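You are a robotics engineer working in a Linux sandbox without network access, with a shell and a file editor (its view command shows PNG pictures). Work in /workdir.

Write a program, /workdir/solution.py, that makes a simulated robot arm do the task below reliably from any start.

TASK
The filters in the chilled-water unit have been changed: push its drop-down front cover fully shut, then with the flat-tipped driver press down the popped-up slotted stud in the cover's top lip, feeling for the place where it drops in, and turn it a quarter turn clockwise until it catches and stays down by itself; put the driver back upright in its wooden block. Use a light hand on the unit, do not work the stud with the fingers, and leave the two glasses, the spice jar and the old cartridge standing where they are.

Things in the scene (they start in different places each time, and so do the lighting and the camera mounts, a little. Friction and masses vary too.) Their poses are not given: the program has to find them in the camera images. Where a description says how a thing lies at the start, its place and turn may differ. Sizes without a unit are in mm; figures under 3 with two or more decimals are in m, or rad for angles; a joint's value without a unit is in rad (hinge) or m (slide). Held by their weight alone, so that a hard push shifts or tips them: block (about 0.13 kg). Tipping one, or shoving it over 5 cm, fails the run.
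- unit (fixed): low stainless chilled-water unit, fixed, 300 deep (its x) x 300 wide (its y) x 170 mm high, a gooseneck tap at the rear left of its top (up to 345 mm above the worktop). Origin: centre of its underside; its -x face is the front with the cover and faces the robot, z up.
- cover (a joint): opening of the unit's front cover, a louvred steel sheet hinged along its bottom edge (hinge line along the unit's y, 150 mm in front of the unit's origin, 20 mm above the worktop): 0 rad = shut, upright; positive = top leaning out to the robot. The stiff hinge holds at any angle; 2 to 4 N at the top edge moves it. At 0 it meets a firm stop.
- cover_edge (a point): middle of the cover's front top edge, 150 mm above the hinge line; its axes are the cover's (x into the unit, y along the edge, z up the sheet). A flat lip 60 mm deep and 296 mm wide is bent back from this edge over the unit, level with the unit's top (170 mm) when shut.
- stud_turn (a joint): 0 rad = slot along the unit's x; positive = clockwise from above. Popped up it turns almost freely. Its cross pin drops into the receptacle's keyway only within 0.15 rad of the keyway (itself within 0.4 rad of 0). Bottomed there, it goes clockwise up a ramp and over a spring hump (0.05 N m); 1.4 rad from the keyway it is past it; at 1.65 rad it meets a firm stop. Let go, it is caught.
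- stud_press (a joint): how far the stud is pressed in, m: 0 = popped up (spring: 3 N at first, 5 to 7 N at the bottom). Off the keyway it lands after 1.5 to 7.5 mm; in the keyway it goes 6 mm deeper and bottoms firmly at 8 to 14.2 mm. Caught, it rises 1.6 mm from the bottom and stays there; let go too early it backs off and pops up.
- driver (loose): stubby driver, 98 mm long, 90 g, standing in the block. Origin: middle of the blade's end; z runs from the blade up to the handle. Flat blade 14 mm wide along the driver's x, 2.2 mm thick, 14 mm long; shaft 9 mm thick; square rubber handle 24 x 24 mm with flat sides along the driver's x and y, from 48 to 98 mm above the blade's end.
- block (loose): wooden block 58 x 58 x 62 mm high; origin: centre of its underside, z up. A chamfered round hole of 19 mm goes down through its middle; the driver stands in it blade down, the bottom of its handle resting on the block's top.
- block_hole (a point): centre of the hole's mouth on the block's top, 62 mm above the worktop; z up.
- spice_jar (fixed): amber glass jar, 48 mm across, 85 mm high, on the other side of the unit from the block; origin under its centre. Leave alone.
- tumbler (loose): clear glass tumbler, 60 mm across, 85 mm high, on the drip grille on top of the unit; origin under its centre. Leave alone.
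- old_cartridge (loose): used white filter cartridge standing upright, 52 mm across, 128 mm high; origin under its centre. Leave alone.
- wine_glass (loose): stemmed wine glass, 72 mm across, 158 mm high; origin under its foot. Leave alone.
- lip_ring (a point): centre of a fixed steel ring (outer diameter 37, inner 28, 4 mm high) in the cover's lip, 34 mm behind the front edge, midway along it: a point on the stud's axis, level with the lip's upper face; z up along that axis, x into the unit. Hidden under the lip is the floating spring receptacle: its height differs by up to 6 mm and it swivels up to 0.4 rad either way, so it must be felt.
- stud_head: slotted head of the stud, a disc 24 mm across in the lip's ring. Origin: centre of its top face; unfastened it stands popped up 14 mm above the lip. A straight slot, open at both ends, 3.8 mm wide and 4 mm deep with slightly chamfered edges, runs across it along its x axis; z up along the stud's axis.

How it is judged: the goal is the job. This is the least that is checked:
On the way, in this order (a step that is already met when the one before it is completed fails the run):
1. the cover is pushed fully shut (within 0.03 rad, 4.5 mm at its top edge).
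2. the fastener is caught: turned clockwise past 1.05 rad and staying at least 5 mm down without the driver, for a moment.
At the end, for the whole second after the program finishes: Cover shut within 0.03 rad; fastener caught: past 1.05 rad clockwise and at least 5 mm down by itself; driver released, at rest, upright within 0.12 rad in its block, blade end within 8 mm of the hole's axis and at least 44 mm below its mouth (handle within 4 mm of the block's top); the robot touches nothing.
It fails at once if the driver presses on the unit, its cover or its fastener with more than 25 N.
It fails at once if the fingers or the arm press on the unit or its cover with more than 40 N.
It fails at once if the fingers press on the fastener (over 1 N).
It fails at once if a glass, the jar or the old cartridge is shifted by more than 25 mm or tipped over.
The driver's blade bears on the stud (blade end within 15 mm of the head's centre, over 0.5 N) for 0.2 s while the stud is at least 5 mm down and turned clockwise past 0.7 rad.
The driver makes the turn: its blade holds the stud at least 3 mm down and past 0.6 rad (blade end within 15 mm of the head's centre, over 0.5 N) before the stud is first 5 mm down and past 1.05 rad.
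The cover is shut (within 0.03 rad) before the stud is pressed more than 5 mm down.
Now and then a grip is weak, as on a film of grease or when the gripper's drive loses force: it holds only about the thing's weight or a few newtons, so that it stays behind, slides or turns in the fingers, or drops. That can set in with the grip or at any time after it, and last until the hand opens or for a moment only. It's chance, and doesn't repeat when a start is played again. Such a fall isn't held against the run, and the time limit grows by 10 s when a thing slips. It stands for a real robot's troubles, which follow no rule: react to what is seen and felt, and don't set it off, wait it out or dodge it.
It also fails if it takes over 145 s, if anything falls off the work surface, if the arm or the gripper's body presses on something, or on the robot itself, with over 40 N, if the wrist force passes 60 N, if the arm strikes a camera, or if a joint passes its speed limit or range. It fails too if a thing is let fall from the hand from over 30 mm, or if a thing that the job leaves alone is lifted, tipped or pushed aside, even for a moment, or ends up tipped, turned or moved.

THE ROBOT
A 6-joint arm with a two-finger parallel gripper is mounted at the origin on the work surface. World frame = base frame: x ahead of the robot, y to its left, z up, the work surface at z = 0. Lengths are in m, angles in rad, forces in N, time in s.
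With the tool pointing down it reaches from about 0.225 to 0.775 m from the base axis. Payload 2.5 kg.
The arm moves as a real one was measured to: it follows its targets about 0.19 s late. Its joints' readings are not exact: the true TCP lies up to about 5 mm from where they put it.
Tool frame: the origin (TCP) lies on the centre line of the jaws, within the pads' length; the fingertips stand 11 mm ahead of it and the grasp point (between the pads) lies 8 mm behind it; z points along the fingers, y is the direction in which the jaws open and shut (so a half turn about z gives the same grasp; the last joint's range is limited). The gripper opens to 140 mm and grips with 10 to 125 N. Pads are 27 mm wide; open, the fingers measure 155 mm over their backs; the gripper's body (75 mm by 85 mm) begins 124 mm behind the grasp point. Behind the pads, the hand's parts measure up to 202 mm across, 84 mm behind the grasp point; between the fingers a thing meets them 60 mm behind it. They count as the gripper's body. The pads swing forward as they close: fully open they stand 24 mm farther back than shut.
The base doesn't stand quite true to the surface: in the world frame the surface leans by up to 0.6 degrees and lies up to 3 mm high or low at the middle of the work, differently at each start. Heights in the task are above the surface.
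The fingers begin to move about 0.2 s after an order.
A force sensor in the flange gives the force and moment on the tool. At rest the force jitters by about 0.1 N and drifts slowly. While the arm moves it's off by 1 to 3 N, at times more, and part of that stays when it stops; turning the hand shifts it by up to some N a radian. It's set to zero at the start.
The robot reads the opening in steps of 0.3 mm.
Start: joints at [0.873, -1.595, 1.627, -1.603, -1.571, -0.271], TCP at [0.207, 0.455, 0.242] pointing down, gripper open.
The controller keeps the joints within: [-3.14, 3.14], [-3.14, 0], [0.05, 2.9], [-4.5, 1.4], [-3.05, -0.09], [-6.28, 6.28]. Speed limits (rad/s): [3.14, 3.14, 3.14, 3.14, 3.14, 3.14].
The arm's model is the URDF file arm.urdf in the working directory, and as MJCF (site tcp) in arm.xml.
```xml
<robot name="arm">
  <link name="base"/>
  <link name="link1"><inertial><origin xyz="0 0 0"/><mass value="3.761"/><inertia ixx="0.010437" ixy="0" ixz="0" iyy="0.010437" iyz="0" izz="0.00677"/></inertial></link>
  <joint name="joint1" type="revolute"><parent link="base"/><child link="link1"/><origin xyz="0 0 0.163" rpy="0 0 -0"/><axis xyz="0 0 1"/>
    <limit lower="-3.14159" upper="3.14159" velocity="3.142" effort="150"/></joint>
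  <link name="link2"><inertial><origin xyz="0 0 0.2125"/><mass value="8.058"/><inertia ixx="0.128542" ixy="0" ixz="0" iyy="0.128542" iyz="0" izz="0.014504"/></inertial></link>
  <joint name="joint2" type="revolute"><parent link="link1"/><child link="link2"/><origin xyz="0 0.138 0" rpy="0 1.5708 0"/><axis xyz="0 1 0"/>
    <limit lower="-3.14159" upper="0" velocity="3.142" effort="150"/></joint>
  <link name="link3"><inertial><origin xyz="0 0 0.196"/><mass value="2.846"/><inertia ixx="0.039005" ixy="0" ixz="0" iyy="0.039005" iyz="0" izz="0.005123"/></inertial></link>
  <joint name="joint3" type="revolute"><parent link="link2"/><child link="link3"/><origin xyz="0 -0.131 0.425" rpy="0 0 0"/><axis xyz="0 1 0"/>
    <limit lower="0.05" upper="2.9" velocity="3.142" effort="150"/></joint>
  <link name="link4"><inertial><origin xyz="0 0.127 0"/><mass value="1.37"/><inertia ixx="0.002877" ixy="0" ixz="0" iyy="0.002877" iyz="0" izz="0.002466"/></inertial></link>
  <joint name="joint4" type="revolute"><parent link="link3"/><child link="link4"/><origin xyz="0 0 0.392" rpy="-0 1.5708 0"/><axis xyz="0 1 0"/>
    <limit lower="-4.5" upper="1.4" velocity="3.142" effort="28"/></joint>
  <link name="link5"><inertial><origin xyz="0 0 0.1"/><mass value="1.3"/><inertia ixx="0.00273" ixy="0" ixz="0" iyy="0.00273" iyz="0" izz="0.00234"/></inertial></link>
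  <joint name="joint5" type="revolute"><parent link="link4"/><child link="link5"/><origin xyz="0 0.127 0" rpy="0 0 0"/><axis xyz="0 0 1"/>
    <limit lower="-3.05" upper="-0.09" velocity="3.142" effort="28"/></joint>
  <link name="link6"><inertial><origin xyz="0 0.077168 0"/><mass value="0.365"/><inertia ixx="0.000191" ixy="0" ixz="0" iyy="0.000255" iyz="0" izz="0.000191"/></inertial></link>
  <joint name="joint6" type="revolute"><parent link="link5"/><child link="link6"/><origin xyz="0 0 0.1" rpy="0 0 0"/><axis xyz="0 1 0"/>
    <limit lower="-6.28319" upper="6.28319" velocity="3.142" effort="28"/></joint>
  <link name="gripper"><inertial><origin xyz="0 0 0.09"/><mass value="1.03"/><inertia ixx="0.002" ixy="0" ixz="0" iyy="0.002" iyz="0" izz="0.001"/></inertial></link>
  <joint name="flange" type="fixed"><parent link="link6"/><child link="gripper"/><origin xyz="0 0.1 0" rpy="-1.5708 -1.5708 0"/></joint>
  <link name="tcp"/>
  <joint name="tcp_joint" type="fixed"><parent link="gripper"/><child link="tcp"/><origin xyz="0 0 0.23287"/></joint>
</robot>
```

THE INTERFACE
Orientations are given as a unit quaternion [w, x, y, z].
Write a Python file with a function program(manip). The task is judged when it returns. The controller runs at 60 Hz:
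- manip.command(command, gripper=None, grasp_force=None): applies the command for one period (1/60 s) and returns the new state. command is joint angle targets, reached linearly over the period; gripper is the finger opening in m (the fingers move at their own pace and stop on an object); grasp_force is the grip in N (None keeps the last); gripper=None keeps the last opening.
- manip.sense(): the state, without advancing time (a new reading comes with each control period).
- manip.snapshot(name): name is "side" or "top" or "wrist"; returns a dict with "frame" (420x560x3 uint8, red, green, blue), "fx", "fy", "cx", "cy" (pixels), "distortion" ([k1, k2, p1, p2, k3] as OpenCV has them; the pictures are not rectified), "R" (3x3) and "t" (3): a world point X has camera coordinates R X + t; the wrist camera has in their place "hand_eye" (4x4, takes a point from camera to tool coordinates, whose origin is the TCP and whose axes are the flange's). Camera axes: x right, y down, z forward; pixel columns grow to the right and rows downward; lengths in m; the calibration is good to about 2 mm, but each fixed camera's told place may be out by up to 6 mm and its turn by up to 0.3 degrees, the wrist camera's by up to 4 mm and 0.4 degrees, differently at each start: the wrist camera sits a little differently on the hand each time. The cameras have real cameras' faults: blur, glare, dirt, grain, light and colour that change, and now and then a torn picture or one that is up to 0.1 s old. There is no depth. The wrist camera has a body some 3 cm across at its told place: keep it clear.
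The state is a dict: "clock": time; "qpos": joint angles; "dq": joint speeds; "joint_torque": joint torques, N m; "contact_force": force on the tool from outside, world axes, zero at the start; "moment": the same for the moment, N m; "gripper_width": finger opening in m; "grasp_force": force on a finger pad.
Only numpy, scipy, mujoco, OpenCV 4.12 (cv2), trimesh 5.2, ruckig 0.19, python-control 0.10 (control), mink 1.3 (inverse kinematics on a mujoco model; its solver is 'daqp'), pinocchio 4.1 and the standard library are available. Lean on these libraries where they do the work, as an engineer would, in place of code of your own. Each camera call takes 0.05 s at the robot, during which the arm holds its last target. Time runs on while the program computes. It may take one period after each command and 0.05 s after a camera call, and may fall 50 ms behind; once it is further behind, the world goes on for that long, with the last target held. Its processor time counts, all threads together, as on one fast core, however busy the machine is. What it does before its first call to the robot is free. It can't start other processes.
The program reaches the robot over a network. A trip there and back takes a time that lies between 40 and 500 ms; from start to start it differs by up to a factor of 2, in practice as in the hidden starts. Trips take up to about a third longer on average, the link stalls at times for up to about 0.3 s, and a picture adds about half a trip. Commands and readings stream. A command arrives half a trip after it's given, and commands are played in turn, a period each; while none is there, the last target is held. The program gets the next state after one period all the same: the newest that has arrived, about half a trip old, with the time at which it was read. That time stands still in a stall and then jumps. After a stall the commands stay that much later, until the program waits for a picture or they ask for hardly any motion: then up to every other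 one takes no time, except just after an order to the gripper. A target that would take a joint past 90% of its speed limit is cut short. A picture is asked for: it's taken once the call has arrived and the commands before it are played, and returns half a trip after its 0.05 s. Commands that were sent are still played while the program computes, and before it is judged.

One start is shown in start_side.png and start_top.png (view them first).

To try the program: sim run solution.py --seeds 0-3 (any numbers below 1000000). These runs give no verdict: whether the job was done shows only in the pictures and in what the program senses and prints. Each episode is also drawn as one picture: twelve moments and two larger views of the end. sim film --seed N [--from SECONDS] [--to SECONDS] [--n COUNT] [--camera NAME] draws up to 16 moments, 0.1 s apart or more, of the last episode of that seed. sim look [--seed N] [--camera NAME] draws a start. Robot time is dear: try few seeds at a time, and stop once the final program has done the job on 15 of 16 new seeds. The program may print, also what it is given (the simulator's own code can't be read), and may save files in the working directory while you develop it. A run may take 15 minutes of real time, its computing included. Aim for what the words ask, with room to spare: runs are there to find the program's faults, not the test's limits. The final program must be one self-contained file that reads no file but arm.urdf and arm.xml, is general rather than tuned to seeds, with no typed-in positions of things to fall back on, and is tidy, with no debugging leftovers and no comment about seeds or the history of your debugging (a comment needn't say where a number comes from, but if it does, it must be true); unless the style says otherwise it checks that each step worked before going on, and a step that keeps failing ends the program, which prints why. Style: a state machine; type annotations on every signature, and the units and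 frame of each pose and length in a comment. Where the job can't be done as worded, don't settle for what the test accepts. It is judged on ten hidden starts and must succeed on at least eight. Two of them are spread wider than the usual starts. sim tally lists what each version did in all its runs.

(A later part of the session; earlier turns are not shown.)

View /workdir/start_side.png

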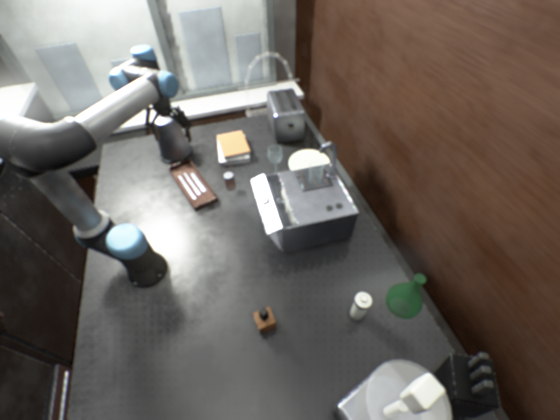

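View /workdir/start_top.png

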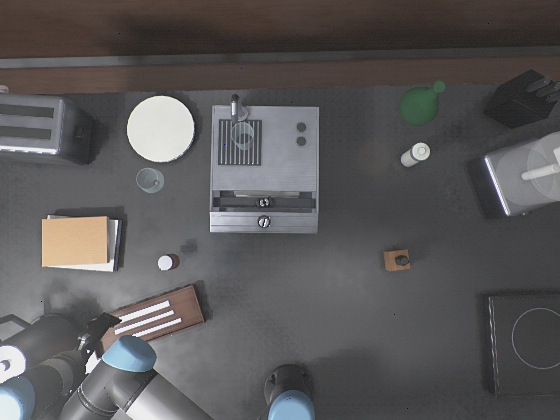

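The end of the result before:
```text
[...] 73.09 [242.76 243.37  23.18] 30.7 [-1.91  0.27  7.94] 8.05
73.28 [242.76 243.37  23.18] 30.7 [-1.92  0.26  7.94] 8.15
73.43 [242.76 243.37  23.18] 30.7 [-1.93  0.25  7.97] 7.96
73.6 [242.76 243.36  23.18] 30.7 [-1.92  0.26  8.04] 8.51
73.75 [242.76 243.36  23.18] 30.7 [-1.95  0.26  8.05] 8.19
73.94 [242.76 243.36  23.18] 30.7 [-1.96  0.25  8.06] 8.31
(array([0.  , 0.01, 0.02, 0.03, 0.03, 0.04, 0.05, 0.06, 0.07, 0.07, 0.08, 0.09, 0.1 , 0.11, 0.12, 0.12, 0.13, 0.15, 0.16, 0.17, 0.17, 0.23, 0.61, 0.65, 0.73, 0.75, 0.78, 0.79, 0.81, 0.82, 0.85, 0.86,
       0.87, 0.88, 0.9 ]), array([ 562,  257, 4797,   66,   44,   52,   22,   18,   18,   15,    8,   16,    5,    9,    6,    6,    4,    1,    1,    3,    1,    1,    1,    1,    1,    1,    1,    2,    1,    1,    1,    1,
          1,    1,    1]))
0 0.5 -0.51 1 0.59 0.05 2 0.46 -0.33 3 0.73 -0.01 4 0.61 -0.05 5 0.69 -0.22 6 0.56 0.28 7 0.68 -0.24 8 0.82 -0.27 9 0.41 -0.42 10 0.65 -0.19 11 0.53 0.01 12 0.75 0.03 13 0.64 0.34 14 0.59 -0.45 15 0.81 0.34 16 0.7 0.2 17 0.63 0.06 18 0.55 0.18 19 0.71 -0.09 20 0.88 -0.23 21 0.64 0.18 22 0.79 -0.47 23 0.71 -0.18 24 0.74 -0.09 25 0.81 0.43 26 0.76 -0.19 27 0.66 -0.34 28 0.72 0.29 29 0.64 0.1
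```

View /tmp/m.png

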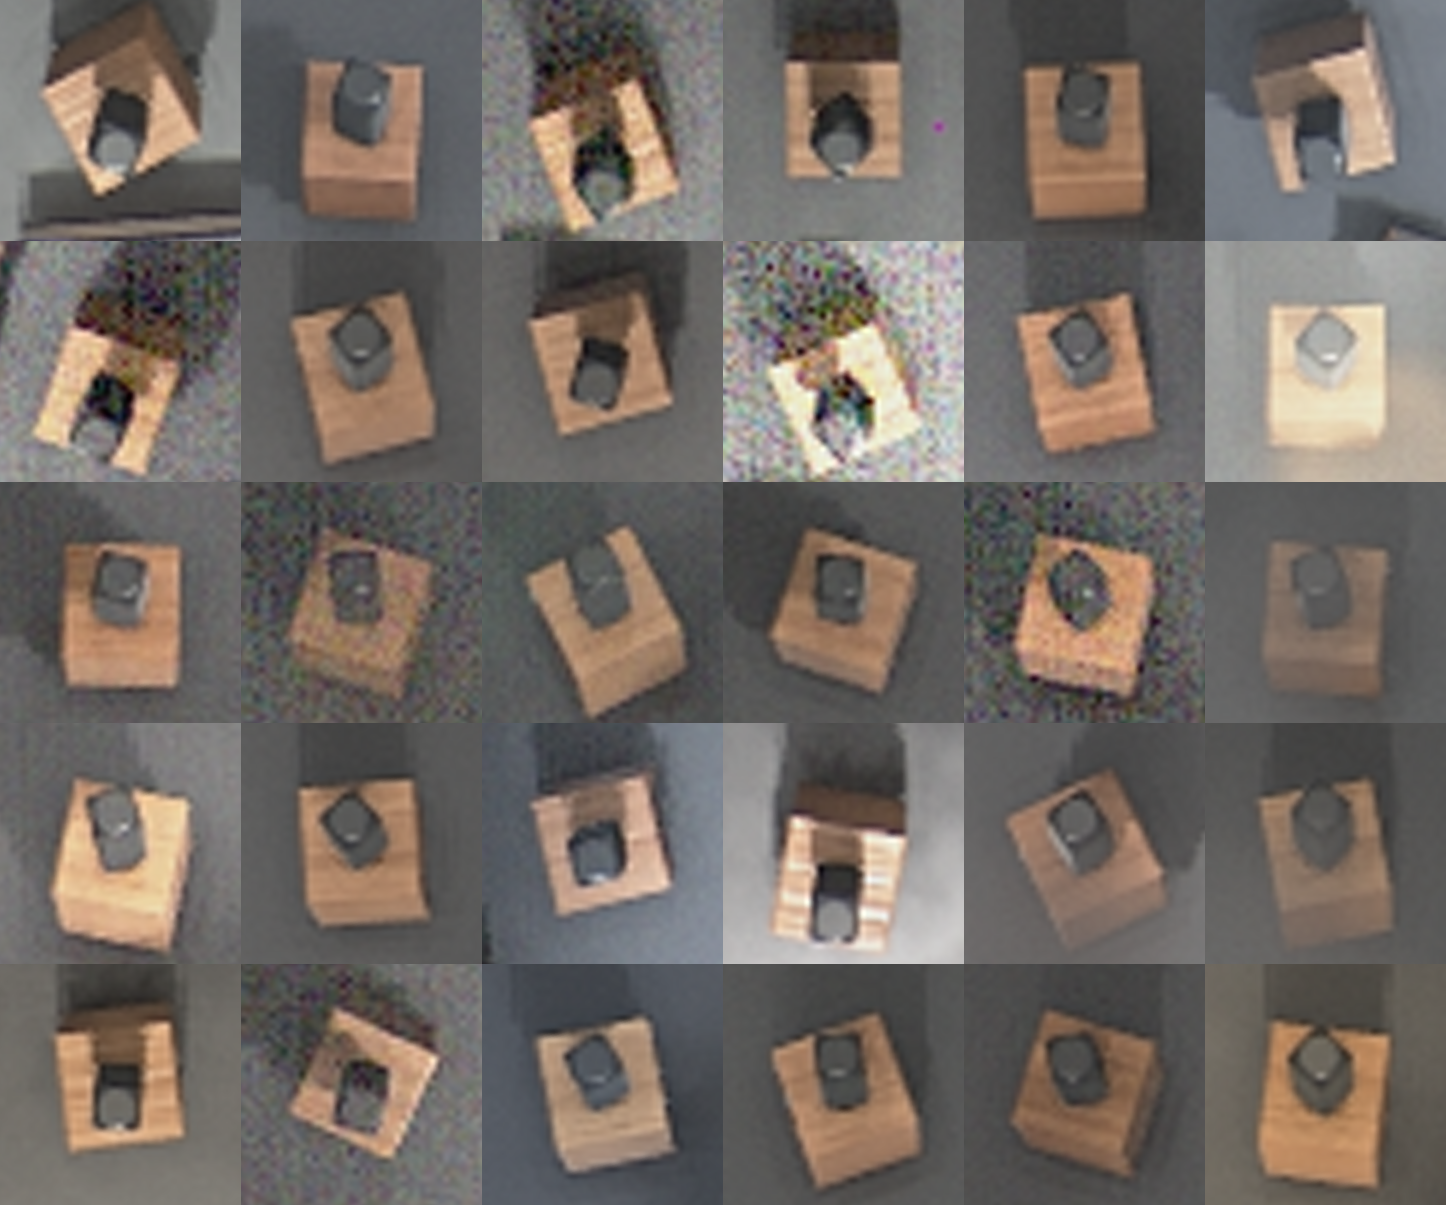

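```bash
cd /workdir; cat > solution.py <<'E'
"""Shut the chilled-water unit's cover, lock its quarter-turn stud with the driver, put the driver back.

Units: m, rad, N, N m, s. Frames:
  world  the robot's base frame, as its joint readings give it;
  unit   origin under the unit's centre, x into the unit, z up;
  tool   origin at the TCP, z along the fingers, y the way the jaws open.
A "pose" is [x, y, z, yaw]: the TCP in the world, pointing down, its x axis at yaw about world z.
Clockwise from above is falling yaw.
"""
from __future__ import annotations

import enum
from collections import Counter, deque
from dataclasses import dataclass
from typing import Any, Callable, Sequence

import cv2
import mink
import mujoco
import numpy as np
import ruckig
from scipy import optimize

Array = np.ndarray
cv2.setNumThreads(1)

DT = 1 / 60  # s, control period

# The things. Lengths in m, heights (_TOP, _HEIGHT) above the worktop.
UNIT_TOP = 0.170
HINGE_X, HINGE_HEIGHT = -0.150, 0.020  # unit frame
COVER_LENGTH = 0.150                   # hinge to top edge
STUD_SETBACK = 0.034                   # top edge to the stud's axis
STUD_TOP = 0.184                       # popped up, cover shut
SLOT_DEPTH = 0.004
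BLOCK_TOP = 0.062
HANDLE_TOP = 0.112                     # driver in its block
SHANK = 0.048                          # blade's end to the handle
HANDLE_WIDTH = 0.024

# The hand. Lengths in m, heights of the TCP in the world, forces in N.
FINGERTIP = 0.011                      # tool z
PAD_HALF_WIDTH = 0.0135                # tool x
OPEN = 0.055                           # finger opening round the handle
GRIP_FORCE, LIGHT_GRIP_FORCE = 30.0, 10.0
GRASP_HEIGHT = 0.085
BLADE_REACH = GRASP_HEIGHT - BLOCK_TOP + SHANK  # TCP to the blade's end, tool z
MOST_SLIDE = 0.030                     # how far the driver can slide down and still be held
TRAVEL_HEIGHT = 0.292


class Failure(Exception):
    """A step cannot be done; the program ends with this message."""


class DriverLost(Exception):
    """The fingers have closed on nothing while they should hold the driver."""


def wrap(angle: float, period: float = 2 * np.pi) -> float:
    """The angle (rad) brought within half a period of zero."""
    return (angle + period / 2) % period - period / 2


def rot_z(yaw: float) -> Array:
    c, s = np.cos(yaw), np.sin(yaw)
    return np.array([[c, -s, 0.0], [s, c, 0.0], [0.0, 0.0, 1.0]])


def pose_at(point: Array, height: float, yaw: float) -> Array:
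    """The pose over a point (m, world) at a TCP height (m, world) and yaw (rad)."""
    return np.array([point[0], point[1], height, yaw])


# ------------------------------------------------------------------------------------------ vision

@dataclass
class View:
    """A picture and its camera: a world point X (m) has camera coordinates R X + t."""
    image: Array
    K: Array
    distortion: Array
    R: Array
    t: Array

    @classmethod
    def of(cls, shot: dict[str, Any], tool: Array) -> View:
        """From a snapshot; tool is the 4x4 tool-to-world transform (m) when it was taken."""
        K = np.array([[shot["fx"], 0.0, shot["cx"]], [0.0, shot["fy"], shot["cy"]], [0.0, 0.0, 1.0]])
        if "hand_eye" in shot:
            to_camera = np.linalg.inv(tool @ shot["hand_eye"])
            R, t = to_camera[:3, :3], to_camera[:3, 3]
        else:
            R, t = shot["R"], shot["t"]
        return cls(shot["frame"].astype(np.float32), K, np.asarray(shot["distortion"]), R, t)

    def sample(self, channel: Array, points: Array) -> Array:
        """A channel's values at a 2-D grid of points (m, world). Much faster than cv2.projectPoints."""
        cam = points @ self.R.T + self.t
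        x, y = cam[..., 0] / cam[..., 2], cam[..., 1] / cam[..., 2]
        k1, k2, p1, p2, k3 = self.distortion
        r2 = np.minimum(x * x + y * y, 1.5)
        radial = 1 + r2 * (k1 + r2 * (k2 + r2 * k3))
        u = self.K[0, 0] * (x * radial + 2 * p1 * x * y + p2 * (r2 + 2 * x * x)) + self.K[0, 2]
        v = self.K[1, 1] * (y * radial + 2 * p2 * x * y + p1 * (r2 + 2 * y * y)) + self.K[1, 2]
        return cv2.remap(channel, u.astype(np.float32), v.astype(np.float32), cv2.INTER_CUBIC,
                         borderMode=cv2.BORDER_REPLICATE)

    def plan(self, channel: Array, centre: Array, yaw: float, half: float, res: float) -> Array:
        """A channel laid on the level square about centre (m, world), half (m) each way, res m a cell.

        Columns run along the square's x axis, which lies at yaw (rad, world), and rows along its y.
        """
        x, y = square_grid(half, res)
        return self.sample(channel, centre + np.stack([x, y, np.zeros_like(x)], -1) @ rot_z(yaw).T)

    def brightness(self) -> Array:
        """Grey level, compressed so that very dark pictures keep their contrast."""
        return np.sqrt(self.image.mean(2) + 1.0)

    def warmth(self) -> Array:
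        """High on wood, lit or in shade; near zero on steel, rubber and the worktop."""
        red, blue = self.image[..., 0], self.image[..., 2]
        return (red - blue) / (red + blue + 12.0)


@dataclass
class Sighting:
    score: float  # correlation with the model, 1 at best
    point: Array  # m, world
    yaw: float    # rad, world


@dataclass
class Shape:
    """How a flat face looks, as functions of x and y (m) in its own frame."""
    shade: Callable[[Array, Array], Array]
    mask: Callable[[Array, Array], Array]  # where the shade is compared
    half: float                            # m, bounds the mask
    period: float                          # rad, the turn after which it looks the same


def square_grid(half: float, res: float) -> list[Array]:
    """x and y (m) of a square grid about zero."""
    cells = round(half / res)
    axis = np.arange(-cells, cells + 1) * res
    return np.meshgrid(axis, axis)


def inside(distance: Array) -> Array:
    """1 where a signed distance (m) is negative, 0 where positive, with a soft edge."""
    return 0.5 - 0.5 * np.tanh(distance / 0.0006)


def square_distance(x: Array, y: Array, half: float, corner: float) -> Array:
    """Signed distance (m) from a square with rounded corners."""
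    a, b = abs(x) - half + corner, abs(y) - half + corner
    return np.hypot(np.maximum(a, 0), np.maximum(b, 0)) + np.minimum(np.maximum(a, b), 0) - corner


STUD = Shape(lambda x, y: inside(np.hypot(x, y) - 0.012) * inside(0.0022 - abs(y)),
             lambda x, y: np.hypot(x, y) < 0.0148, 0.015, np.pi)
BLOCK = Shape(lambda x, y: inside(square_distance(x, y, 0.029, 0.001)),
              lambda x, y: abs(square_distance(x, y, 0.029, 0.001)) < 0.008, 0.037, np.pi / 2)
HANDLE = Shape(lambda x, y: inside(-square_distance(x, y, 0.012, 0.003)),
               lambda x, y: square_distance(x, y, 0.012, 0.003) < 0.004, 0.017, np.pi / 2)


def fit_shape(view: View, channel: Array, shape: Shape, guess: Array, reach: float) -> Sighting:
    """The best match of a level shape within reach (m) of guess (m, world), at guess's height."""
    res = shape.half / 20
    x, y = square_grid(shape.half, res)
    mask = shape.mask(x, y)
    wanted = shape.shade(x, y)[mask]
    wanted = (wanted - wanted.mean()) / (wanted.std() * np.sqrt(wanted.size))
    kernel, ones = np.zeros(mask.shape, np.float32), mask.astype(np.float32)
    kernel[mask] = wanted
    contrast = float(np.ptp(view.plan(channel, guess, 0.0, shape.half + reach, res)))
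    floor = wanted.size * (0.02 * contrast + 1e-3) ** 2  # keeps blank patches from scoring

    best, start = -np.inf, np.zeros(3)  # start: shift x, shift y (m, world), yaw * shape.half
    for yaw in np.arange(-shape.period / 2, shape.period / 2, 0.14):
        plan = view.plan(channel, guess, yaw, shape.half + reach, res)
        plan -= plan.mean()
        total = cv2.matchTemplate(plan, ones, cv2.TM_CCORR)
        spread = np.maximum(cv2.matchTemplate(plan * plan, ones, cv2.TM_CCORR) - total ** 2 / wanted.size, 0)
        scores = cv2.matchTemplate(plan, kernel, cv2.TM_CCORR) / np.sqrt(spread + floor)
        _, score, _, cell = cv2.minMaxLoc(scores)
        if score > best:
            shift = (np.array(cell) - len(scores) // 2) * res
            best, start = score, rot_z(yaw) @ [*shift, yaw * shape.half]

    def misfit(p: Array) -> float:
        seen = view.plan(channel, guess + [p[0], p[1], 0.0], p[2] / shape.half, shape.half, res)[mask]
        seen = seen - seen.mean()
        return -float(seen @ wanted) / np.sqrt(float(seen @ seen) + floor)

    fit = optimize.minimize(misfit, start, method="Nelder-Mead", options={
        "initial_simplex": start + np.vstack([np.zeros(3), np.eye(3) * res]),
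        "xatol": 3e-5, "fatol": 1e-3, "maxfev": 120})
    return Sighting(-fit.fun, guess + [fit.x[0], fit.x[1], 0.0], wrap(fit.x[2] / shape.half, shape.period))


def unit_picture(res: float) -> Array:
    """The unit's top with the cover open, res m a cell; x and y in m, unit frame."""
    x, y = square_grid(round(0.17 / res) * res, res / 4)
    shade = np.full(x.shape, 0.3, np.float32)
    shade[(abs(x) < 0.150) & (abs(y) < 0.150)] = 1.0                    # steel top
    shade[(x < -0.086) & (abs(y) < 0.142)] = 0.55                       # filter bay
    shade[(abs(x + 0.118) < 0.014) & (abs(y) < 0.142)] = 0.3            # rail across the bay
    shade[(abs(x - 0.047) < 0.064) & (abs(y - 0.069) < 0.059)] = 0.45   # drip grille
    for button_x in (0.052, 0.092):
        shade[np.hypot(x - button_x, y + 0.099) < 0.013] = 0.25
    return cv2.GaussianBlur(shade, (0, 0), 2)[::4, ::4]


def match_unit(view: View, centre: Array, yaws: Array, reach: float, res: float) -> Sighting:
    """The middle of the unit's top within reach (m) of centre (m, world), at one of yaws (rad)."""
    def edges(picture: Array) -> Array:
        return cv2.GaussianBlur(picture, (0, 0), 0.004 / res) - cv2.GaussianBlur(picture, (0, 0), 0.016 / res)

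    model = edges(unit_picture(res))
    cells = len(model) // 2
    front = cells - int(0.130 / res)  # columns before this one show the cover, which moves
    grey = view.image.mean(2)
    best = Sighting(-1.0, centre, 0.0)
    for yaw in yaws:
        plan = edges(view.plan(grey, centre, yaw, cells * res + reach, res))
        plan /= np.sqrt(cv2.GaussianBlur(plan * plan, (0, 0), 0.03 / res) + 9.0)
        scores = cv2.matchTemplate(plan[:, front:], model[:, front:], cv2.TM_CCOEFF_NORMED)
        _, score, _, cell = cv2.minMaxLoc(scores)
        if score > best.score:
            shift = (np.array(cell) - len(scores) // 2) * res
            best = Sighting(score, centre + rot_z(yaw) @ [*shift, 0.0], float(yaw))
    return best


def point_seen(view: View, height: float) -> Array:
    """The point (m, world) at a height (m) that lies in the middle of the picture."""
    eye, axis = -view.R.T @ view.t, view.R[2]
    return eye + axis * (height - eye[2]) / axis[2]


def find_unit(top: View) -> Sighting:
    rough = match_unit(top, point_seen(top, UNIT_TOP), np.arange(-0.7, 0.71, 0.07), 0.40, 0.006)
    return match_unit(top, rough.point, rough.yaw + np.arange(-0.06, 0.061, 0.01), 0.016, 0.002)


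def find_opening(top: View, unit: Sighting) -> float:
    """The cover's opening (rad), from where the dark ring round the bright stud lies on its arc."""
    around = np.linspace(0, 2 * np.pi, 32, endpoint=False)
    circles = np.array([  # m, from the hinge in the cover's axes: on the head, the ring and the lip
        np.stack([STUD_SETBACK + r * np.cos(around), r * np.sin(around), np.full(32, COVER_LENGTH + up)], -1)
        for r, up in ((0.007, 0.014), (0.016, 0.005), (0.023, 0.0))])
    channel = top.brightness()
    openings, scores = np.arange(0.0, 1.0, 0.005), []
    for opening in openings:
        lean = cv2.Rodrigues(np.array([0.0, -opening, 0.0]))[0]
        points = circles @ lean.T + [HINGE_X, 0.0, HINGE_HEIGHT - UNIT_TOP]
        head, ring, lip = top.sample(channel, unit.point + points @ rot_z(unit.yaw).T).mean(1)
        scores.append(min(head, lip) - ring + 0.25 * (lip - ring))
    return float(openings[np.argmax(scores)])


def find_blocks(top: View, unit: Sighting) -> list[Array]:
    """Likely places (m, world) of the block's top, best first: small wooden squares with a dull middle."""
    res, centre = 0.003, point_seen(top, BLOCK_TOP)
    plan = cv2.GaussianBlur(top.plan(top.image, centre, 0.0, 0.66, res), (0, 0), 1.0)
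    warm = (plan[..., 0] - plan[..., 2]) / (plan.mean(2) + 60)
    warm = np.clip(warm - np.median(warm), 0, 0.3)
    x, y = square_grid(0.066, res)
    padded = cv2.copyMakeBorder(warm, *[len(x) // 2] * 4, cv2.BORDER_REPLICATE)
    scores = np.zeros_like(warm)
    for yaw in np.arange(6) * np.pi / 12:
        c, s = np.cos(yaw), np.sin(yaw)
        model = (np.maximum(abs(c * x + s * y), abs(c * y - s * x)) < 0.031) & (np.hypot(x, y) > 0.014)
        scores = np.maximum(scores, cv2.matchTemplate(padded, model.astype(np.float32), cv2.TM_CCOEFF_NORMED))
    scores *= np.clip(cv2.blur(warm, (17, 17)) / 0.08, 0, 1)
    x, y = square_grid(0.66, res)
    x, y = x + centre[0], y + centre[1]
    in_reach = (np.hypot(x, y) > 0.3) & (np.hypot(x, y) < 0.78) & (x > 0.2)
    scores *= in_reach & (np.hypot(x - unit.point[0], y - unit.point[1]) > 0.25)
    places = []
    for _ in range(3):
        _, _, _, (column, row) = cv2.minMaxLoc(scores)
        places.append(np.array([x[row, column], y[row, column], BLOCK_TOP]))
        cv2.circle(scores, (column, row), 20, 0.0, -1)
    return places


# --------------------------------------------------------------------------------------------- arm

class Arm:
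    """Tool-down moves, and a sense of touch that allows for the delay of the link."""

    def __init__(self, manip: Any) -> None:
        self.model = mujoco.MjModel.from_xml_path("arm.xml")
        self.data = mujoco.MjData(self.model)
        self.ik = mink.Configuration(self.model)
        self.tcp_task = mink.FrameTask("tcp", "site", position_cost=1.0, orientation_cost=1.0)
        self.manip = manip
        self.state = manip.sense()
        self.ik.update(np.array(self.state["qpos"]))
        self.target = np.zeros(4)   # pose last ordered
        self.pose = np.zeros(4)     # pose last reported
        self.tool = np.eye(4)       # tool to world (m), last reported
        self.readings: deque[Array] = deque(maxlen=10)
        self.zero = np.zeros((2, 6))
        self.holding = False
        self.read()
        self.target = self.pose.copy()

    def read(self) -> None:
        """Update the pose and both estimates of the load on the tool from the newest state."""
        self.data.qpos[:] = self.state["qpos"]
        mujoco.mj_forward(self.model, self.data)
        self.tool[:3, :3], self.tool[:3, 3] = self.data.site_xmat[0].reshape(3, 3), self.data.site_xpos[0]
        yaw = self.target[3] + wrap(np.arctan2(self.tool[1, 0], self.tool[0, 0]) - self.target[3])
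        self.pose = np.array([*self.tool[:3, 3], yaw])
        jacobian = np.zeros((6, 6))
        mujoco.mj_jacSite(self.model, self.data, jacobian[:3], jacobian[3:], 0)
        by_joints = np.linalg.solve(jacobian.T, self.data.qfrc_bias - self.state["joint_torque"])
        self.readings.append(np.array([by_joints, [*self.state["contact_force"], *self.state["moment"]]]))

    def load(self, samples: int = 3) -> Array:
        """Force (N) and moment (N m) on the tool, world axes, since the last tare.

        Row 0 is from the joint torques: fine and steady, but only while the arm hardly accelerates.
        Row 1 is from the flange sensor: blind to the arm's inertia, but it wanders.
        """
        return np.mean(list(self.readings)[-samples:], axis=0) - self.zero

    @property
    def press(self) -> float:
        """How hard (N) the tool presses down."""
        return float(self.load()[0, 2])

    @property
    def twist(self) -> float:
        """The torque (N m) that resists a clockwise turn, as far as both estimates show it."""
        return float(self.load(5)[:, 5].min())

    @property
    def width(self) -> float:
        """Finger opening (m)."""
        return float(self.state["gripper_width"])

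    def step(self, target: Array | None = None, opening: float | None = None, force: float | None = None) -> None:
        """One control period toward a pose; opening (m) and force (N) are orders to the gripper."""
        if target is not None:
            self.target = np.array(target, float)
            down = mink.SO3.from_matrix(rot_z(self.target[3]) @ np.diag([1.0, -1.0, -1.0]))
            self.tcp_task.set_target(mink.SE3.from_rotation_and_translation(down, self.target[:3]))
            for _ in range(2):
                self.ik.integrate_inplace(mink.solve_ik(self.ik, [self.tcp_task], 1.0, "daqp", 1e-9, limits=[]), 1.0)
        self.state = self.manip.command(self.ik.q, gripper=opening, grasp_force=force)
        self.read()

    def check_hold(self) -> None:
        if self.holding and self.width < 0.6 * HANDLE_WIDTH:
            self.holding = False
            raise DriverLost

    def wait(self, seconds: float, until: Callable[[], bool] = lambda: False) -> bool:
        """Hold still for at most so long; true if the condition came true."""
        for _ in range(round(seconds / DT)):
            self.step()
            if until():
                return True
        return False

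    def settle(self) -> None:
        """Wait until the readings show the arm at rest at its target, or as near as a load lets it."""
        recent: deque[tuple[float, Array]] = deque(maxlen=8)

        def at_rest() -> bool:
            recent.append((self.state["clock"], self.pose))
            scale = np.array([1.0, 1.0, 1.0, 0.05])  # m a rad for the yaw
            return (recent[-1][0] - recent[0][0] > 0.08
                    and np.linalg.norm((recent[-1][1] - recent[0][1]) * scale) < 5e-5
                    and np.linalg.norm((self.pose - self.target) * scale) < 2e-4 + 1.2e-4 * np.linalg.norm(self.load()[0, :3]))

        self.wait(2.0, at_rest)
        self.check_hold()

    def tare(self) -> None:
        """Take the present load, with the tool free, as zero."""
        self.settle()
        self.wait(0.15)
        self.zero = np.mean(self.readings, axis=0)

    def move(self, goal: Array, speed: float = 0.4, turn_speed: float = 2.0) -> None:
        """A straight, jerk-limited move through free space to a pose; speeds in m/s and rad/s."""
        order, path = ruckig.InputParameter(4), ruckig.Trajectory(4)
        order.current_position, order.target_position = self.target, goal
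        order.max_velocity = [speed] * 3 + [turn_speed]
        order.max_acceleration = [0.6 if self.holding else 1.0] * 3 + [5.0]
        order.max_jerk = [6.0] * 3 + [30.0]
        order.synchronization = ruckig.Synchronization.Phase
        ruckig.Ruckig(4, DT).calculate(order, path)
        for time in np.arange(DT, path.duration + DT, DT):
            self.step(path.at_time(min(time, path.duration))[0])

    def move_to_height(self, height: float, speed: float = 0.3) -> None:
        """Straight up or down to a TCP height (m, world)."""
        self.move(pose_at(self.target, height, self.target[3]), speed)

    def creep(self, shift: Sequence[float], speed: float, lead: float, until: Callable[[], bool],
              place: Callable[[Array], Array] = lambda pose: pose) -> bool:
        """Feel along a shift of the pose, either a translation (m, world) or a turn (rad).

        The target never runs more than lead (m or rad) ahead of the reported pose, which bounds the
        force of a contact however late the news of it comes. place may adjust each target's other
        coordinates. Returns true as soon as until() does, false at the end of the way or if blocked.
        """
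        start, length = self.target.copy(), float(np.linalg.norm(shift))
        direction = np.asarray(shift) / length
        ordered, waited = 0.0, 0.0
        while waited < 1.5:
            reached = float((self.pose - start) @ direction)
            advance = np.clip(min(reached + lead, length) - ordered, 0.0, speed * DT)
            ordered += advance
            waited = 0.0 if advance > 0.02 * speed * DT else waited + DT
            self.step(place(start + ordered * direction))
            self.check_hold()
            if until():
                return True
            if reached > length - 0.1 * lead:
                break
        return False

    def look(self, camera: str) -> View:
        shot = self.manip.snapshot(camera)
        self.step()
        return View.of(shot, self.tool)

    def sight(self, find: Callable[[View], Sighting], least_score: float) -> Sighting | None:
        """What two wrist pictures agree on, so that a torn or stale one does no harm."""
        self.wait(0.45)  # the arm's lag and a picture's greatest age
        good: list[Sighting] = []
        for attempt in range(4):
            new = find(self.look("wrist"))
            if new.score >= least_score:
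                for old in good:
                    if np.linalg.norm(new.point - old.point) < 0.0006:
                        return Sighting((new.score + old.score) / 2, (new.point + old.point) / 2,
                                        new.yaw if new.score > old.score else old.yaw)
                good.append(new)
            elif attempt >= 1 and not good:
                break
        return None


# --------------------------------------------------------------------------------------------- job

class State(enum.Enum):
    SURVEY = enum.auto()
    SHUT_COVER = enum.auto()
    LOCATE_STUD = enum.auto()
    LOCATE_DRIVER = enum.auto()
    TAKE_DRIVER = enum.auto()
    TOUCH_HEAD = enum.auto()
    ENTER_SLOT = enum.auto()
    FIND_KEYWAY = enum.auto()
    TURN_STUD = enum.auto()
    CHECK_CAUGHT = enum.auto()
    REGRIP = enum.auto()
    PUT_BACK = enum.auto()
    DONE = enum.auto()


class Job:
    """The state machine: each state is the method of its name, which returns the next state."""

    MOST_VISITS = 5

    def __init__(self, manip: Any) -> None:
        self.arm = Arm(manip)
        self.unit = Sighting(0.0, np.zeros(3), 0.0)  # middle of the unit's top
        self.opening = 0.0                   # rad, the cover's
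        self.block_places: list[Array] = []  # m, world
        self.camera = np.zeros(3)            # m, the wrist camera from the TCP at yaw 0, world axes
        self.camera_error = np.zeros(3)      # m, of a point seen straight below it at yaw 0, world axes
        self.stud = np.zeros(3)              # m, world, centre of the popped-up head
        self.slot_yaw = 0.0                  # rad, world
        self.hole = np.zeros(3)              # m, world, mouth of the block's hole
        self.handle = np.zeros(3)            # m, world, top of the handle in the block
        self.grasp_yaw = 0.0                 # rad, world
        self.blade_turn = 0.0                # rad, tool yaw less blade yaw
        self.blade_offset = np.zeros(3)      # m, the blade from the TCP at yaw 0, world axes
        self.head_height = 0.0               # m, world, TCP with the blade on the popped-up head
        self.floor_height = 0.0              # m, world, TCP with the blade on the popped-up slot's floor
        self.keyway_yaw = 0.0                # rad, world, tool yaw that turns the stud into mid-keyway
        self.caught = False

    def run(self) -> None:
        state, visits = State.SURVEY, Counter()
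        while state is not State.DONE:
            visits[state] += 1
            if visits[state] > self.MOST_VISITS:
                raise Failure(f"{state.name} keeps failing")
            print(f"{self.arm.state['clock']:6.1f} s  {state.name}")
            try:
                state = getattr(self, state.name.lower())()
            except DriverLost:
                raise Failure("the driver fell")

    def from_unit(self, x: float, y: float, height: float) -> Array:
        """The pose at x, y (m, unit frame) and a TCP height (m, world), squared up with the unit."""
        return pose_at(self.unit.point + rot_z(self.unit.yaw) @ [x, y, 0.0], height, self.unit.yaw)

    def camera_over(self, point: Array, height: float, yaw: float) -> Array:
        """The pose at a TCP height (m, world) that puts the wrist camera over a point (m, world)."""
        return pose_at(point - rot_z(yaw) @ self.camera, height, yaw)

    def blade_over_stud(self, height: float, yaw: float) -> Array:
        """The pose at a TCP height (m, world) and tool yaw (rad) with the blade on the stud's axis."""
        return pose_at(self.stud - rot_z(yaw) @ self.blade_offset, height, yaw)

    def survey(self) -> State:
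        """Find the unit, the cover's opening and the block in the top camera's picture."""
        top = self.arm.look("top")
        self.unit = find_unit(top)
        if self.unit.score < 0.5:
            return State.SURVEY
        self.opening = find_opening(top, self.unit)
        self.block_places = find_blocks(top, self.unit)
        self.camera = self.arm.manip.snapshot("wrist")["hand_eye"][:3, 3] * [1.0, -1.0, 0.0]
        return State.SHUT_COVER

    def shut_cover(self) -> State:
        """Push the top edge home with the shut fingers, well to the side of the stud."""
        arm, side = self.arm, 0.06  # m, unit y
        inward = np.array([np.cos(self.unit.yaw), np.sin(self.unit.yaw), 0.0, 0.0])
        shut = self.from_unit(HINGE_X - PAD_HALF_WIDTH, side, 0.0)
        edge_gap = COVER_LENGTH * np.sin(self.opening)

        def gap(pose: Array) -> float:
            """How far (m) a pose is short of where the cover is thought to be shut."""
            return float((shut - pose) @ inward)

        def on_arc(pose: Array) -> Array:
            """The pose at the height that keeps the fingertips 20 mm under the top edge."""
            edge = HINGE_HEIGHT + np.sqrt(COVER_LENGTH ** 2 - np.clip(gap(pose), 0.0, edge_gap) ** 2)
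            return pose_at(pose, edge - 0.020 + FINGERTIP, pose[3])

        def push() -> Array:
            """Both estimates of the push (N)."""
            return -arm.load()[:, :3] @ inward[:3]

        start = on_arc(shut - (edge_gap + 0.026) * inward)
        arm.step(opening=0.0, force=GRIP_FORCE)
        arm.move_to_height(TRAVEL_HEIGHT)
        arm.move(pose_at(start, 0.25, start[3]))
        arm.move(start)
        arm.tare()

        # Where the edge is first felt tells where the stop is, better than the top camera does.
        free: deque[Array] = deque([arm.pose], maxlen=4)

        def edge_felt() -> bool:
            free.append(arm.pose)
            return push().min() > 2.5

        if arm.creep((gap(start) - 0.018) * inward, 0.022, 0.018, edge_felt, on_arc):
            shut += min(edge_gap - gap(free[0]), 0.015) * inward
            if gap(arm.target) > 0.006:
                arm.move(on_arc(shut - 0.006 * inward), 0.025)
        arm.settle()
        stopped = arm.creep((gap(arm.target) + 0.022) * inward, 0.004, 0.0016, lambda: push()[0] > 7.5, on_arc)
        stop = arm.pose.copy()
        arm.wait(0.3)
        arm.move(arm.target - 0.02 * inward, 0.08)
        if not stopped:
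            arm.move_to_height(TRAVEL_HEIGHT)
            return State.SURVEY
        self.stud = (stop + (PAD_HALF_WIDTH + STUD_SETBACK) * inward)[:3] - rot_z(self.unit.yaw) @ [0.0, side, 0.0]
        self.stud[2] = STUD_TOP
        arm.move_to_height(STUD_TOP + 0.04)
        arm.step(opening=OPEN)
        return State.LOCATE_STUD

    def sight_stud(self, reach: float) -> Sighting | None:
        """The stud's head and slot, within reach (m) of where it is thought to be."""
        return self.arm.sight(lambda view: fit_shape(view, view.brightness(), STUD, self.stud, reach), 0.65)

    def locate_stud(self) -> State:
        """Look at the stud with the hand turned several ways about it.

        The camera's mounting error turns with the hand and the stud does not, which tells them apart.
        """
        arm, height = self.arm, STUD_TOP + BLADE_REACH
        arm.move(self.camera_over(self.stud, height, self.unit.yaw))
        from_above = self.sight_stud(0.025)
        seen: list[tuple[float, Sighting]] = []
        for turn in (0.0, np.pi, np.pi / 2, -np.pi / 2, -np.pi / 4, 3 * np.pi / 4):
            yaw = self.unit.yaw + turn
            arm.move(pose_at(from_above.point if from_above else self.stud, height, yaw), turn_speed=2.4)
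            sighting = self.sight_stud(0.025)
            if sighting:
                seen.append((yaw, sighting))
            if len(seen) >= 2 and max(abs(wrap(yaw - other)) for other, _ in seen) > 1.5:
                break
        else:
            raise Failure("the stud cannot be made out in the wrist camera")
        turns = np.vstack([np.hstack([np.eye(2), rot_z(yaw)[:2, :2]]) for yaw, _ in seen])
        solved = np.linalg.lstsq(turns, np.concatenate([s.point[:2] for _, s in seen]), rcond=None)[0]
        self.stud = np.array([*solved[:2], STUD_TOP])
        self.camera_error = (rot_z(-self.unit.yaw) @ (from_above.point - self.stud) if from_above
                             else np.array([*solved[2:], 0.0]))
        self.slot_yaw = self.unit.yaw + wrap(max((s for _, s in seen), key=lambda s: s.score).yaw - self.unit.yaw, np.pi)
        return State.LOCATE_DRIVER

    def sight_block(self, guess: Array) -> tuple[Sighting, Sighting] | None:
        """The block's top near guess (m, world) and the handle on it, seen from straight above."""
        arm, handles = self.arm, []

        def find(view: View) -> Sighting:
            warmth = view.warmth()
            block = fit_shape(view, warmth, BLOCK, guess, 0.03)
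            handles.append(fit_shape(view, warmth, HANDLE, block.point + [0.0, 0.0, HANDLE_TOP - BLOCK_TOP], 0.003))
            return block

        for yaw in (0.0, -np.sign(guess[1]) * 1.0):
            view_pose = self.camera_over(guess, 0.165, yaw)
            if np.linalg.norm(view_pose[:2] - arm.target[:2]) > 0.12:
                arm.move_to_height(max(arm.target[2], 0.25))
                arm.move(pose_at(view_pose, 0.25, yaw), turn_speed=1.6)
            arm.move(view_pose)
            block = arm.sight(find, 0.55)
            if block:
                handle = max(handles[-2:], key=lambda s: s.score)
                for sighting in (block, handle):
                    sighting.point = sighting.point - rot_z(yaw) @ self.camera_error
                return block, handle
        return None

    def locate_driver(self) -> State:
        top_error = (self.stud - self.from_unit(HINGE_X + STUD_SETBACK, 0.0, STUD_TOP)[:3])
        for place in self.block_places:
            seen = self.sight_block(place + top_error)
            if seen and seen[1].score > 0.4:
                block, handle = seen
                self.hole, self.grasp_yaw = block.point, handle.yaw
                self.handle = handle.point if handle.score > 0.85 else block.point
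                return State.TAKE_DRIVER
        raise Failure("the driver's block cannot be found")

    def close_fingers(self) -> bool:
        """Close on the handle; true if something is held with the force that was ordered."""
        arm = self.arm
        arm.step(opening=0.0, force=GRIP_FORCE)
        arm.wait(2.0, lambda: arm.state["grasp_force"] > 0.8 * GRIP_FORCE or arm.width < 0.005)
        arm.wait(0.3)
        return arm.width > 0.8 * HANDLE_WIDTH and self.grip_is_firm()

    def grip_is_firm(self) -> bool:
        return self.arm.state["grasp_force"] > 0.6 * GRIP_FORCE

    def open_fingers(self, opening: float) -> None:
        """Let go and wait for the fingers to reach an opening (m)."""
        self.arm.holding = False
        self.arm.step(opening=opening)
        self.arm.wait(2.0, lambda: self.arm.width > opening - 0.003)

    def take_driver(self) -> State:
        """Grip the handle by two flats and lift the driver clear."""
        arm = self.arm
        arm.move(pose_at(self.handle, HANDLE_TOP + 0.03, self.grasp_yaw))
        arm.move_to_height(GRASP_HEIGHT, 0.15)
        sense, last_skew = 1.0, np.inf
        for _ in range(6):
            firm = self.close_fingers()
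            # Gripped by its corners, the handle is wider by its diagonal's share.
            skew = np.arcsin(np.clip((arm.width + 0.0008) / (HANDLE_WIDTH * np.sqrt(2)), 0, 1)) - np.pi / 4
            if firm and skew < 0.04:
                break
            self.open_fingers(0.042)
            if firm:
                sense, last_skew = (-sense if skew > last_skew else sense), skew
                self.grasp_yaw += sense * skew
                arm.move(pose_at(self.handle, GRASP_HEIGHT, self.grasp_yaw))
        else:
            raise Failure("no firm grip on the handle's flats")
        arm.move_to_height(0.165, 0.15)
        arm.look("wrist") if arm.wait(0.45) is False else None
        arm.settle()
        if arm.width < 0.8 * HANDLE_WIDTH:
            self.open_fingers(OPEN)
            return State.LOCATE_DRIVER
        arm.holding = True
        self.blade_turn, self.blade_offset = 0.0, np.zeros(3)
        self.head_height = STUD_TOP + BLADE_REACH + MOST_SLIDE
        arm.move_to_height(TRAVEL_HEIGHT)
        return State.TOUCH_HEAD

    def touch_down(self, depth: float, lead: float) -> float | None:
        """Lower by at most depth (m) to the first touch; the TCP's height (m, world) there."""
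        arm, heights = self.arm, deque([self.arm.pose[2]], maxlen=3)

        def touched() -> bool:
            heights.append(arm.pose[2])
            return arm.press > 1.1

        arm.tare()
        return heights[0] if arm.creep([0.0, 0.0, -depth, 0.0], 2 * lead, lead, touched) else None

    def touch_head(self) -> State:
        """Touch the head with the blade aslant the slot, to learn how high its top is."""
        arm = self.arm
        arm.move(self.blade_over_stud(max(arm.target[2], self.head_height + 0.002), self.slot_yaw + np.pi / 4))
        height = self.touch_down(arm.target[2] - (STUD_TOP + BLADE_REACH - 0.016), 0.003)
        if height is None:
            return State.REGRIP
        self.head_height = height
        return State.ENTER_SLOT

    def enter_slot(self) -> State:
        """Lower the blade into the slot; it is in when it touches a slot's depth below the head.

        The square handle does not show which way the blade lies, so both ways are tried. The fingers
        centre the blade along tool y only, so it is also tried to either side along tool x.
        """
        arm, clear = self.arm, self.head_height + 0.001
        tries = [(0.0, 0.0, 0.0), (np.pi / 2, 0.0, 0.0), (np.pi / 2, 0.0015, 0.0), (np.pi / 2, -0.0015, 0.0),
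                 (0.0, 0.0, 0.0012), (0.0, 0.0, -0.0012), (np.pi / 2, 0.003, 0.0), (np.pi / 2, -0.003, 0.0)]
        for self.blade_turn, *offset in tries:
            self.blade_offset = np.array([*offset, 0.0])
            arm.move_to_height(clear, 0.03)
            arm.move(self.blade_over_stud(clear, self.slot_yaw + self.blade_turn))
            height = self.touch_down(0.009, 0.002)
            print('   try', self.blade_turn, offset, None if height is None else height - self.head_height)
            if height is None:
                return State.REGRIP
            if self.head_height - height > 0.7 * SLOT_DEPTH:
                self.floor_height = height
                return State.FIND_KEYWAY
        raise Failure("the blade does not go into the slot")

    def press_home(self, depth: float) -> float | None:
        """Press the stud at most depth (m) further until it lands; how deep (m) it then is."""
        arm = self.arm
        spring: deque[float] = deque([max(min(arm.press, 7.0), 3.0)] * 30, maxlen=30)

        def landed() -> bool:
            spring.append(arm.press)
            return arm.press > min(np.median(spring) + 2.0, 8.5) and arm.press > 5.0

        if not arm.creep([0.0, 0.0, -depth, 0.0], 0.0025, 0.0014, landed):
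            return None
        self.spring = float(np.median(spring))
        height = arm.pose[2]
        arm.move_to_height(height - (self.spring + 4.5) / 13000 - 0.0001, 0.01)
        arm.wait(0.7)
        return self.floor_height - height - 0.0002

    def turn_pressed(self, angle: float, speed: float, lead: float, until: Callable[[], bool]) -> bool:
        arm = self.arm

        def place(pose: Array) -> Array:
            return self.blade_over_stud(max(arm.target[2], arm.pose[2] - 0.0009), pose[3])

        return arm.creep([0.0, 0.0, 0.0, -angle], speed, lead, until, place)

    def find_keyway(self) -> State:
        arm = self.arm
        square = self.unit.yaw + self.blade_turn
        arm.move(self.blade_over_stud(self.floor_height - 0.0003, arm.target[3]), 0.02)
        arm.move(self.blade_over_stud(arm.target[2], square + 0.47), turn_speed=0.8)
        arm.settle()
        depth = self.press_home(0.016)
        print('   landed', depth, arm.press, self.spring)
        if depth is None:
            return State.REGRIP
        self.keyway_yaw = square + 0.3 - 0.115
        if depth < 0.0078:
            held = arm.press
            dropped = self.turn_pressed(1.0, 0.2, 0.14, lambda: arm.press < (held + self.spring) / 2 - 0.5)
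            self.keyway_yaw = arm.pose[3] - 0.15
            print('   dropped', dropped, square - arm.pose[3])
            deeper = self.press_home(0.009)
            print('   bottom', deeper, arm.press, self.spring)
            if deeper is None:
                return State.REGRIP
        return State.TURN_STUD

    def turn_stud(self) -> State:
        arm = self.arm
        r = self.turn_pressed(arm.target[3] - self.keyway_yaw + 1.3, 0.4, 0.3, lambda: arm.twist > 0.15)
        r = self.turn_pressed(0.7, 0.08, 0.04, lambda: arm.twist > 0.11)
        arm.wait(1.0)
        print('   stop', r, self.keyway_yaw - arm.pose[3], arm.twist)
        arm.move(self.blade_over_stud(arm.target[2], arm.target[3] + 0.1))
        return State.CHECK_CAUGHT

    def check_caught(self) -> State:
        arm = self.arm
        arm.move_to_height(self.head_height + 0.005, 0.01)
        arm.look("wrist")
        arm.move(self.camera_over(self.stud, TRAVEL_HEIGHT, self.unit.yaw))
        s = self.sight_stud(0.01)
        print('   seen', s, self.unit.yaw)
        self.caught = True
        return State.PUT_BACK

    def regrip(self) -> State:
        raise Failure("slipped")

    def put_back(self) -> State:
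        """Lower the driver into its block, gripped lightly so that it slides rather than jams."""
        arm = self.arm
        arm.move_to_height(TRAVEL_HEIGHT)
        arm.move(pose_at(self.hole, TRAVEL_HEIGHT, self.grasp_yaw))
        arm.move_to_height(GRASP_HEIGHT + SHANK + 0.008)
        arm.step(force=LIGHT_GRIP_FORCE)
        arm.tare()
        blocked = arm.creep([0.0, 0.0, -0.018, 0.0], 0.012, 0.006, lambda: arm.press > 4.0)
        if blocked:
            raise Failure("blocked")
        arm.move_to_height(GRASP_HEIGHT + 0.005, 0.06)
        arm.settle()
        seated = arm.creep([0.0, 0.0, -0.014, 0.0], 0.005, 0.002, lambda: arm.press > 2.0)
        print('   seated', seated, arm.pose[2])
        arm.move_to_height(arm.pose[2], 0.02)
        self.open_fingers(OPEN)
        arm.move_to_height(0.165)
        print('   final', self.sight_block(self.hole))
        return State.DONE


def program(manip: Any) -> None:
    try:
        Job(manip).run()
    except Failure as failure:
        print(f"Stopped: {failure}")
E
cat > dev/wrap.py <<'E'

import pickle, time, os, traceback
_LOG=[];_SHOTS=[];_TAG=['']
_step=Arm.step
def _s(self,*a,**k):
    _step(self,*a,**k); s=self.state
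    _LOG.append((_TAG[0],np.r_[s['clock'],self.target,self.pose,self.load(1).ravel(),s['gripper_width'],s['grasp_force']]))
Arm.step=_s
_look=Arm.look
def _l(self,c):
    v=_look(self,c); _SHOTS.append((_TAG[0],c,dict(image=v.image.astype('u1'),K=v.K,distortion=v.distortion,R=v.R,t=v.t),self.tool.copy(),self.state['clock'])); return v
Arm.look=_l
def _mk(name):
    f=getattr(Job,name)
    def g(self):
        _TAG[0]=name; _J[:]=[self]; return f(self)
    setattr(Job,name,g)
_J=[]
for _st in State:
    if hasattr(Job,_st.name.lower()): _mk(_st.name.lower())
_sight=Arm.sight
def _si(self,f,l):
    r=_sight(self,f,l); 
    if r is None or r.score<0.8: print('   [sight]',None if r is None else round(r.score,2))
    return r
Arm.sight=_si
_prog=program
def program(manip):
    try: _prog(manip)
    except Exception: print(traceback.format_exc())
    j=_J[0]; info={k:(v.__dict__ if isinstance(v,Sighting) else v) for k,v in j.__dict__.items() if isinstance(v,(float,int,np.ndarray,list,Sighting))}
    name=f"{j.unit.point[0]*1e3:.0f}_{j.unit.point[1]*1e3:.0f}_{int(time.time())%100000}"
    A=np.array([l[1] for l in _LOG]);tags=np.array([l[0] for l in _LOG])
    pk={t:round(float(np.linalg.norm(A[tags==t,15:18],axis=1).max()),1) for t in ('shut_cover','touch_head','enter_slot','find_keyway','turn_stud','put_back') if (tags==t).any()}
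    print('   [log]',name,'end',round(A[-1,0],1),'grasp_yaw',round(j.grasp_yaw,2),'blade_turn',round(j.blade_turn,2),'open',j.opening,'head',round(j.head_height,4),'camerr',(j.camera_error*1e3).round(1),pk)
    pickle.dump((_LOG,_SHOTS,info),open(f'data/r_{name}.pkl','wb'))
E
cat > dev/go.sh <<'E'
cd /workdir; cat solution.py dev/wrap.py $2 > dev/run.py; sim run dev/run.py --seeds $1 | grep -v "drawn, picture"
E
cat > dev/t4.py <<'E'
import pickle,sys; sys.path.insert(0,'.')
from solution import *
c=pickle.load(open('data/p0.pkl','rb'))['top'];ims=[]
for s in range(30):
    c['frame']=cv2.imread(f'data/top/{s}.png')[...,::-1]; v=View.of(c,None)
    u=find_unit(v);a=find_opening(v,u);b=find_blocks(v,u)
    e=u.point+rot_z(u.yaw)@[-.15-.15*np.sin(a),0,.15*np.cos(a)-.15]
    im=v.plan(v.image,e,u.yaw,.11,.001)[...,::-1].copy();im[:40,110]=(0,0,255);im[-40:,110]=(0,0,255);ims.append(im);print(s,round(u.score,2),a.__round__(2),b[0][:2].round(2))
cv2.imwrite('/tmp/m.png',np.vstack([np.hstack(ims[i:i+6]) for i in range(0,30,6)]).clip(0,255).astype('u1'))
E
python dev/t4.py | paste - - -
```

View /tmp/m.png

```text
0 0.79 0.41 [0.41 0.42]	1 0.81 0.53 [ 0.45 -0.42]	2 0.77 0.46 [0.45 0.44]
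3 0.8 0.48 [0.45 0.34]	4 0.74 0.49 [ 0.42 -0.39]	5 0.78 0.53 [0.43 0.47]
6 0.86 0.55 [0.37 0.43]	7 0.78 0.55 [ 0.42 -0.34]	8 0.8 0.51 [0.43 0.28]
9 0.8 0.45 [0.42 0.39]	10 0.77 0.01 [ 0.43 -0.27]	11 0.83 0.33 [0.27 0.27]
12 0.86 0.39 [ 0.45 -0.27]	13 0.83 0.43 [ 0.42 -0.32]	14 0.83 0.36 [ 0.39 -0.43]
15 0.77 0.41 [ 0.42 -0.25]	16 0.84 0.3 [ 0.39 -0.31]	17 0.77 0.48 [ 0.42 -0.36]
18 0.83 0.3 [ 0.42 -0.43]	19 0.82 0.53 [ 0.35 -0.26]	20 0.83 0.35 [0.41 0.22]
21 0.79 0.38 [0.42 0.42]	22 0.84 0.33 [ 0.36 -0.32]	23 0.8 0.32 [ 0.44 -0.43]
24 0.83 0.38 [0.43 0.25]	25 0.81 0.46 [0.43 0.3 ]	26 0.81 0.32 [ 0.39 -0.25]
27 0.81 0.56 [ 0.4  -0.34]	28 0.82 0.55 [ 0.33 -0.3 ]	29 0.77 0.02 [ 0.43 -0.4 ]
```

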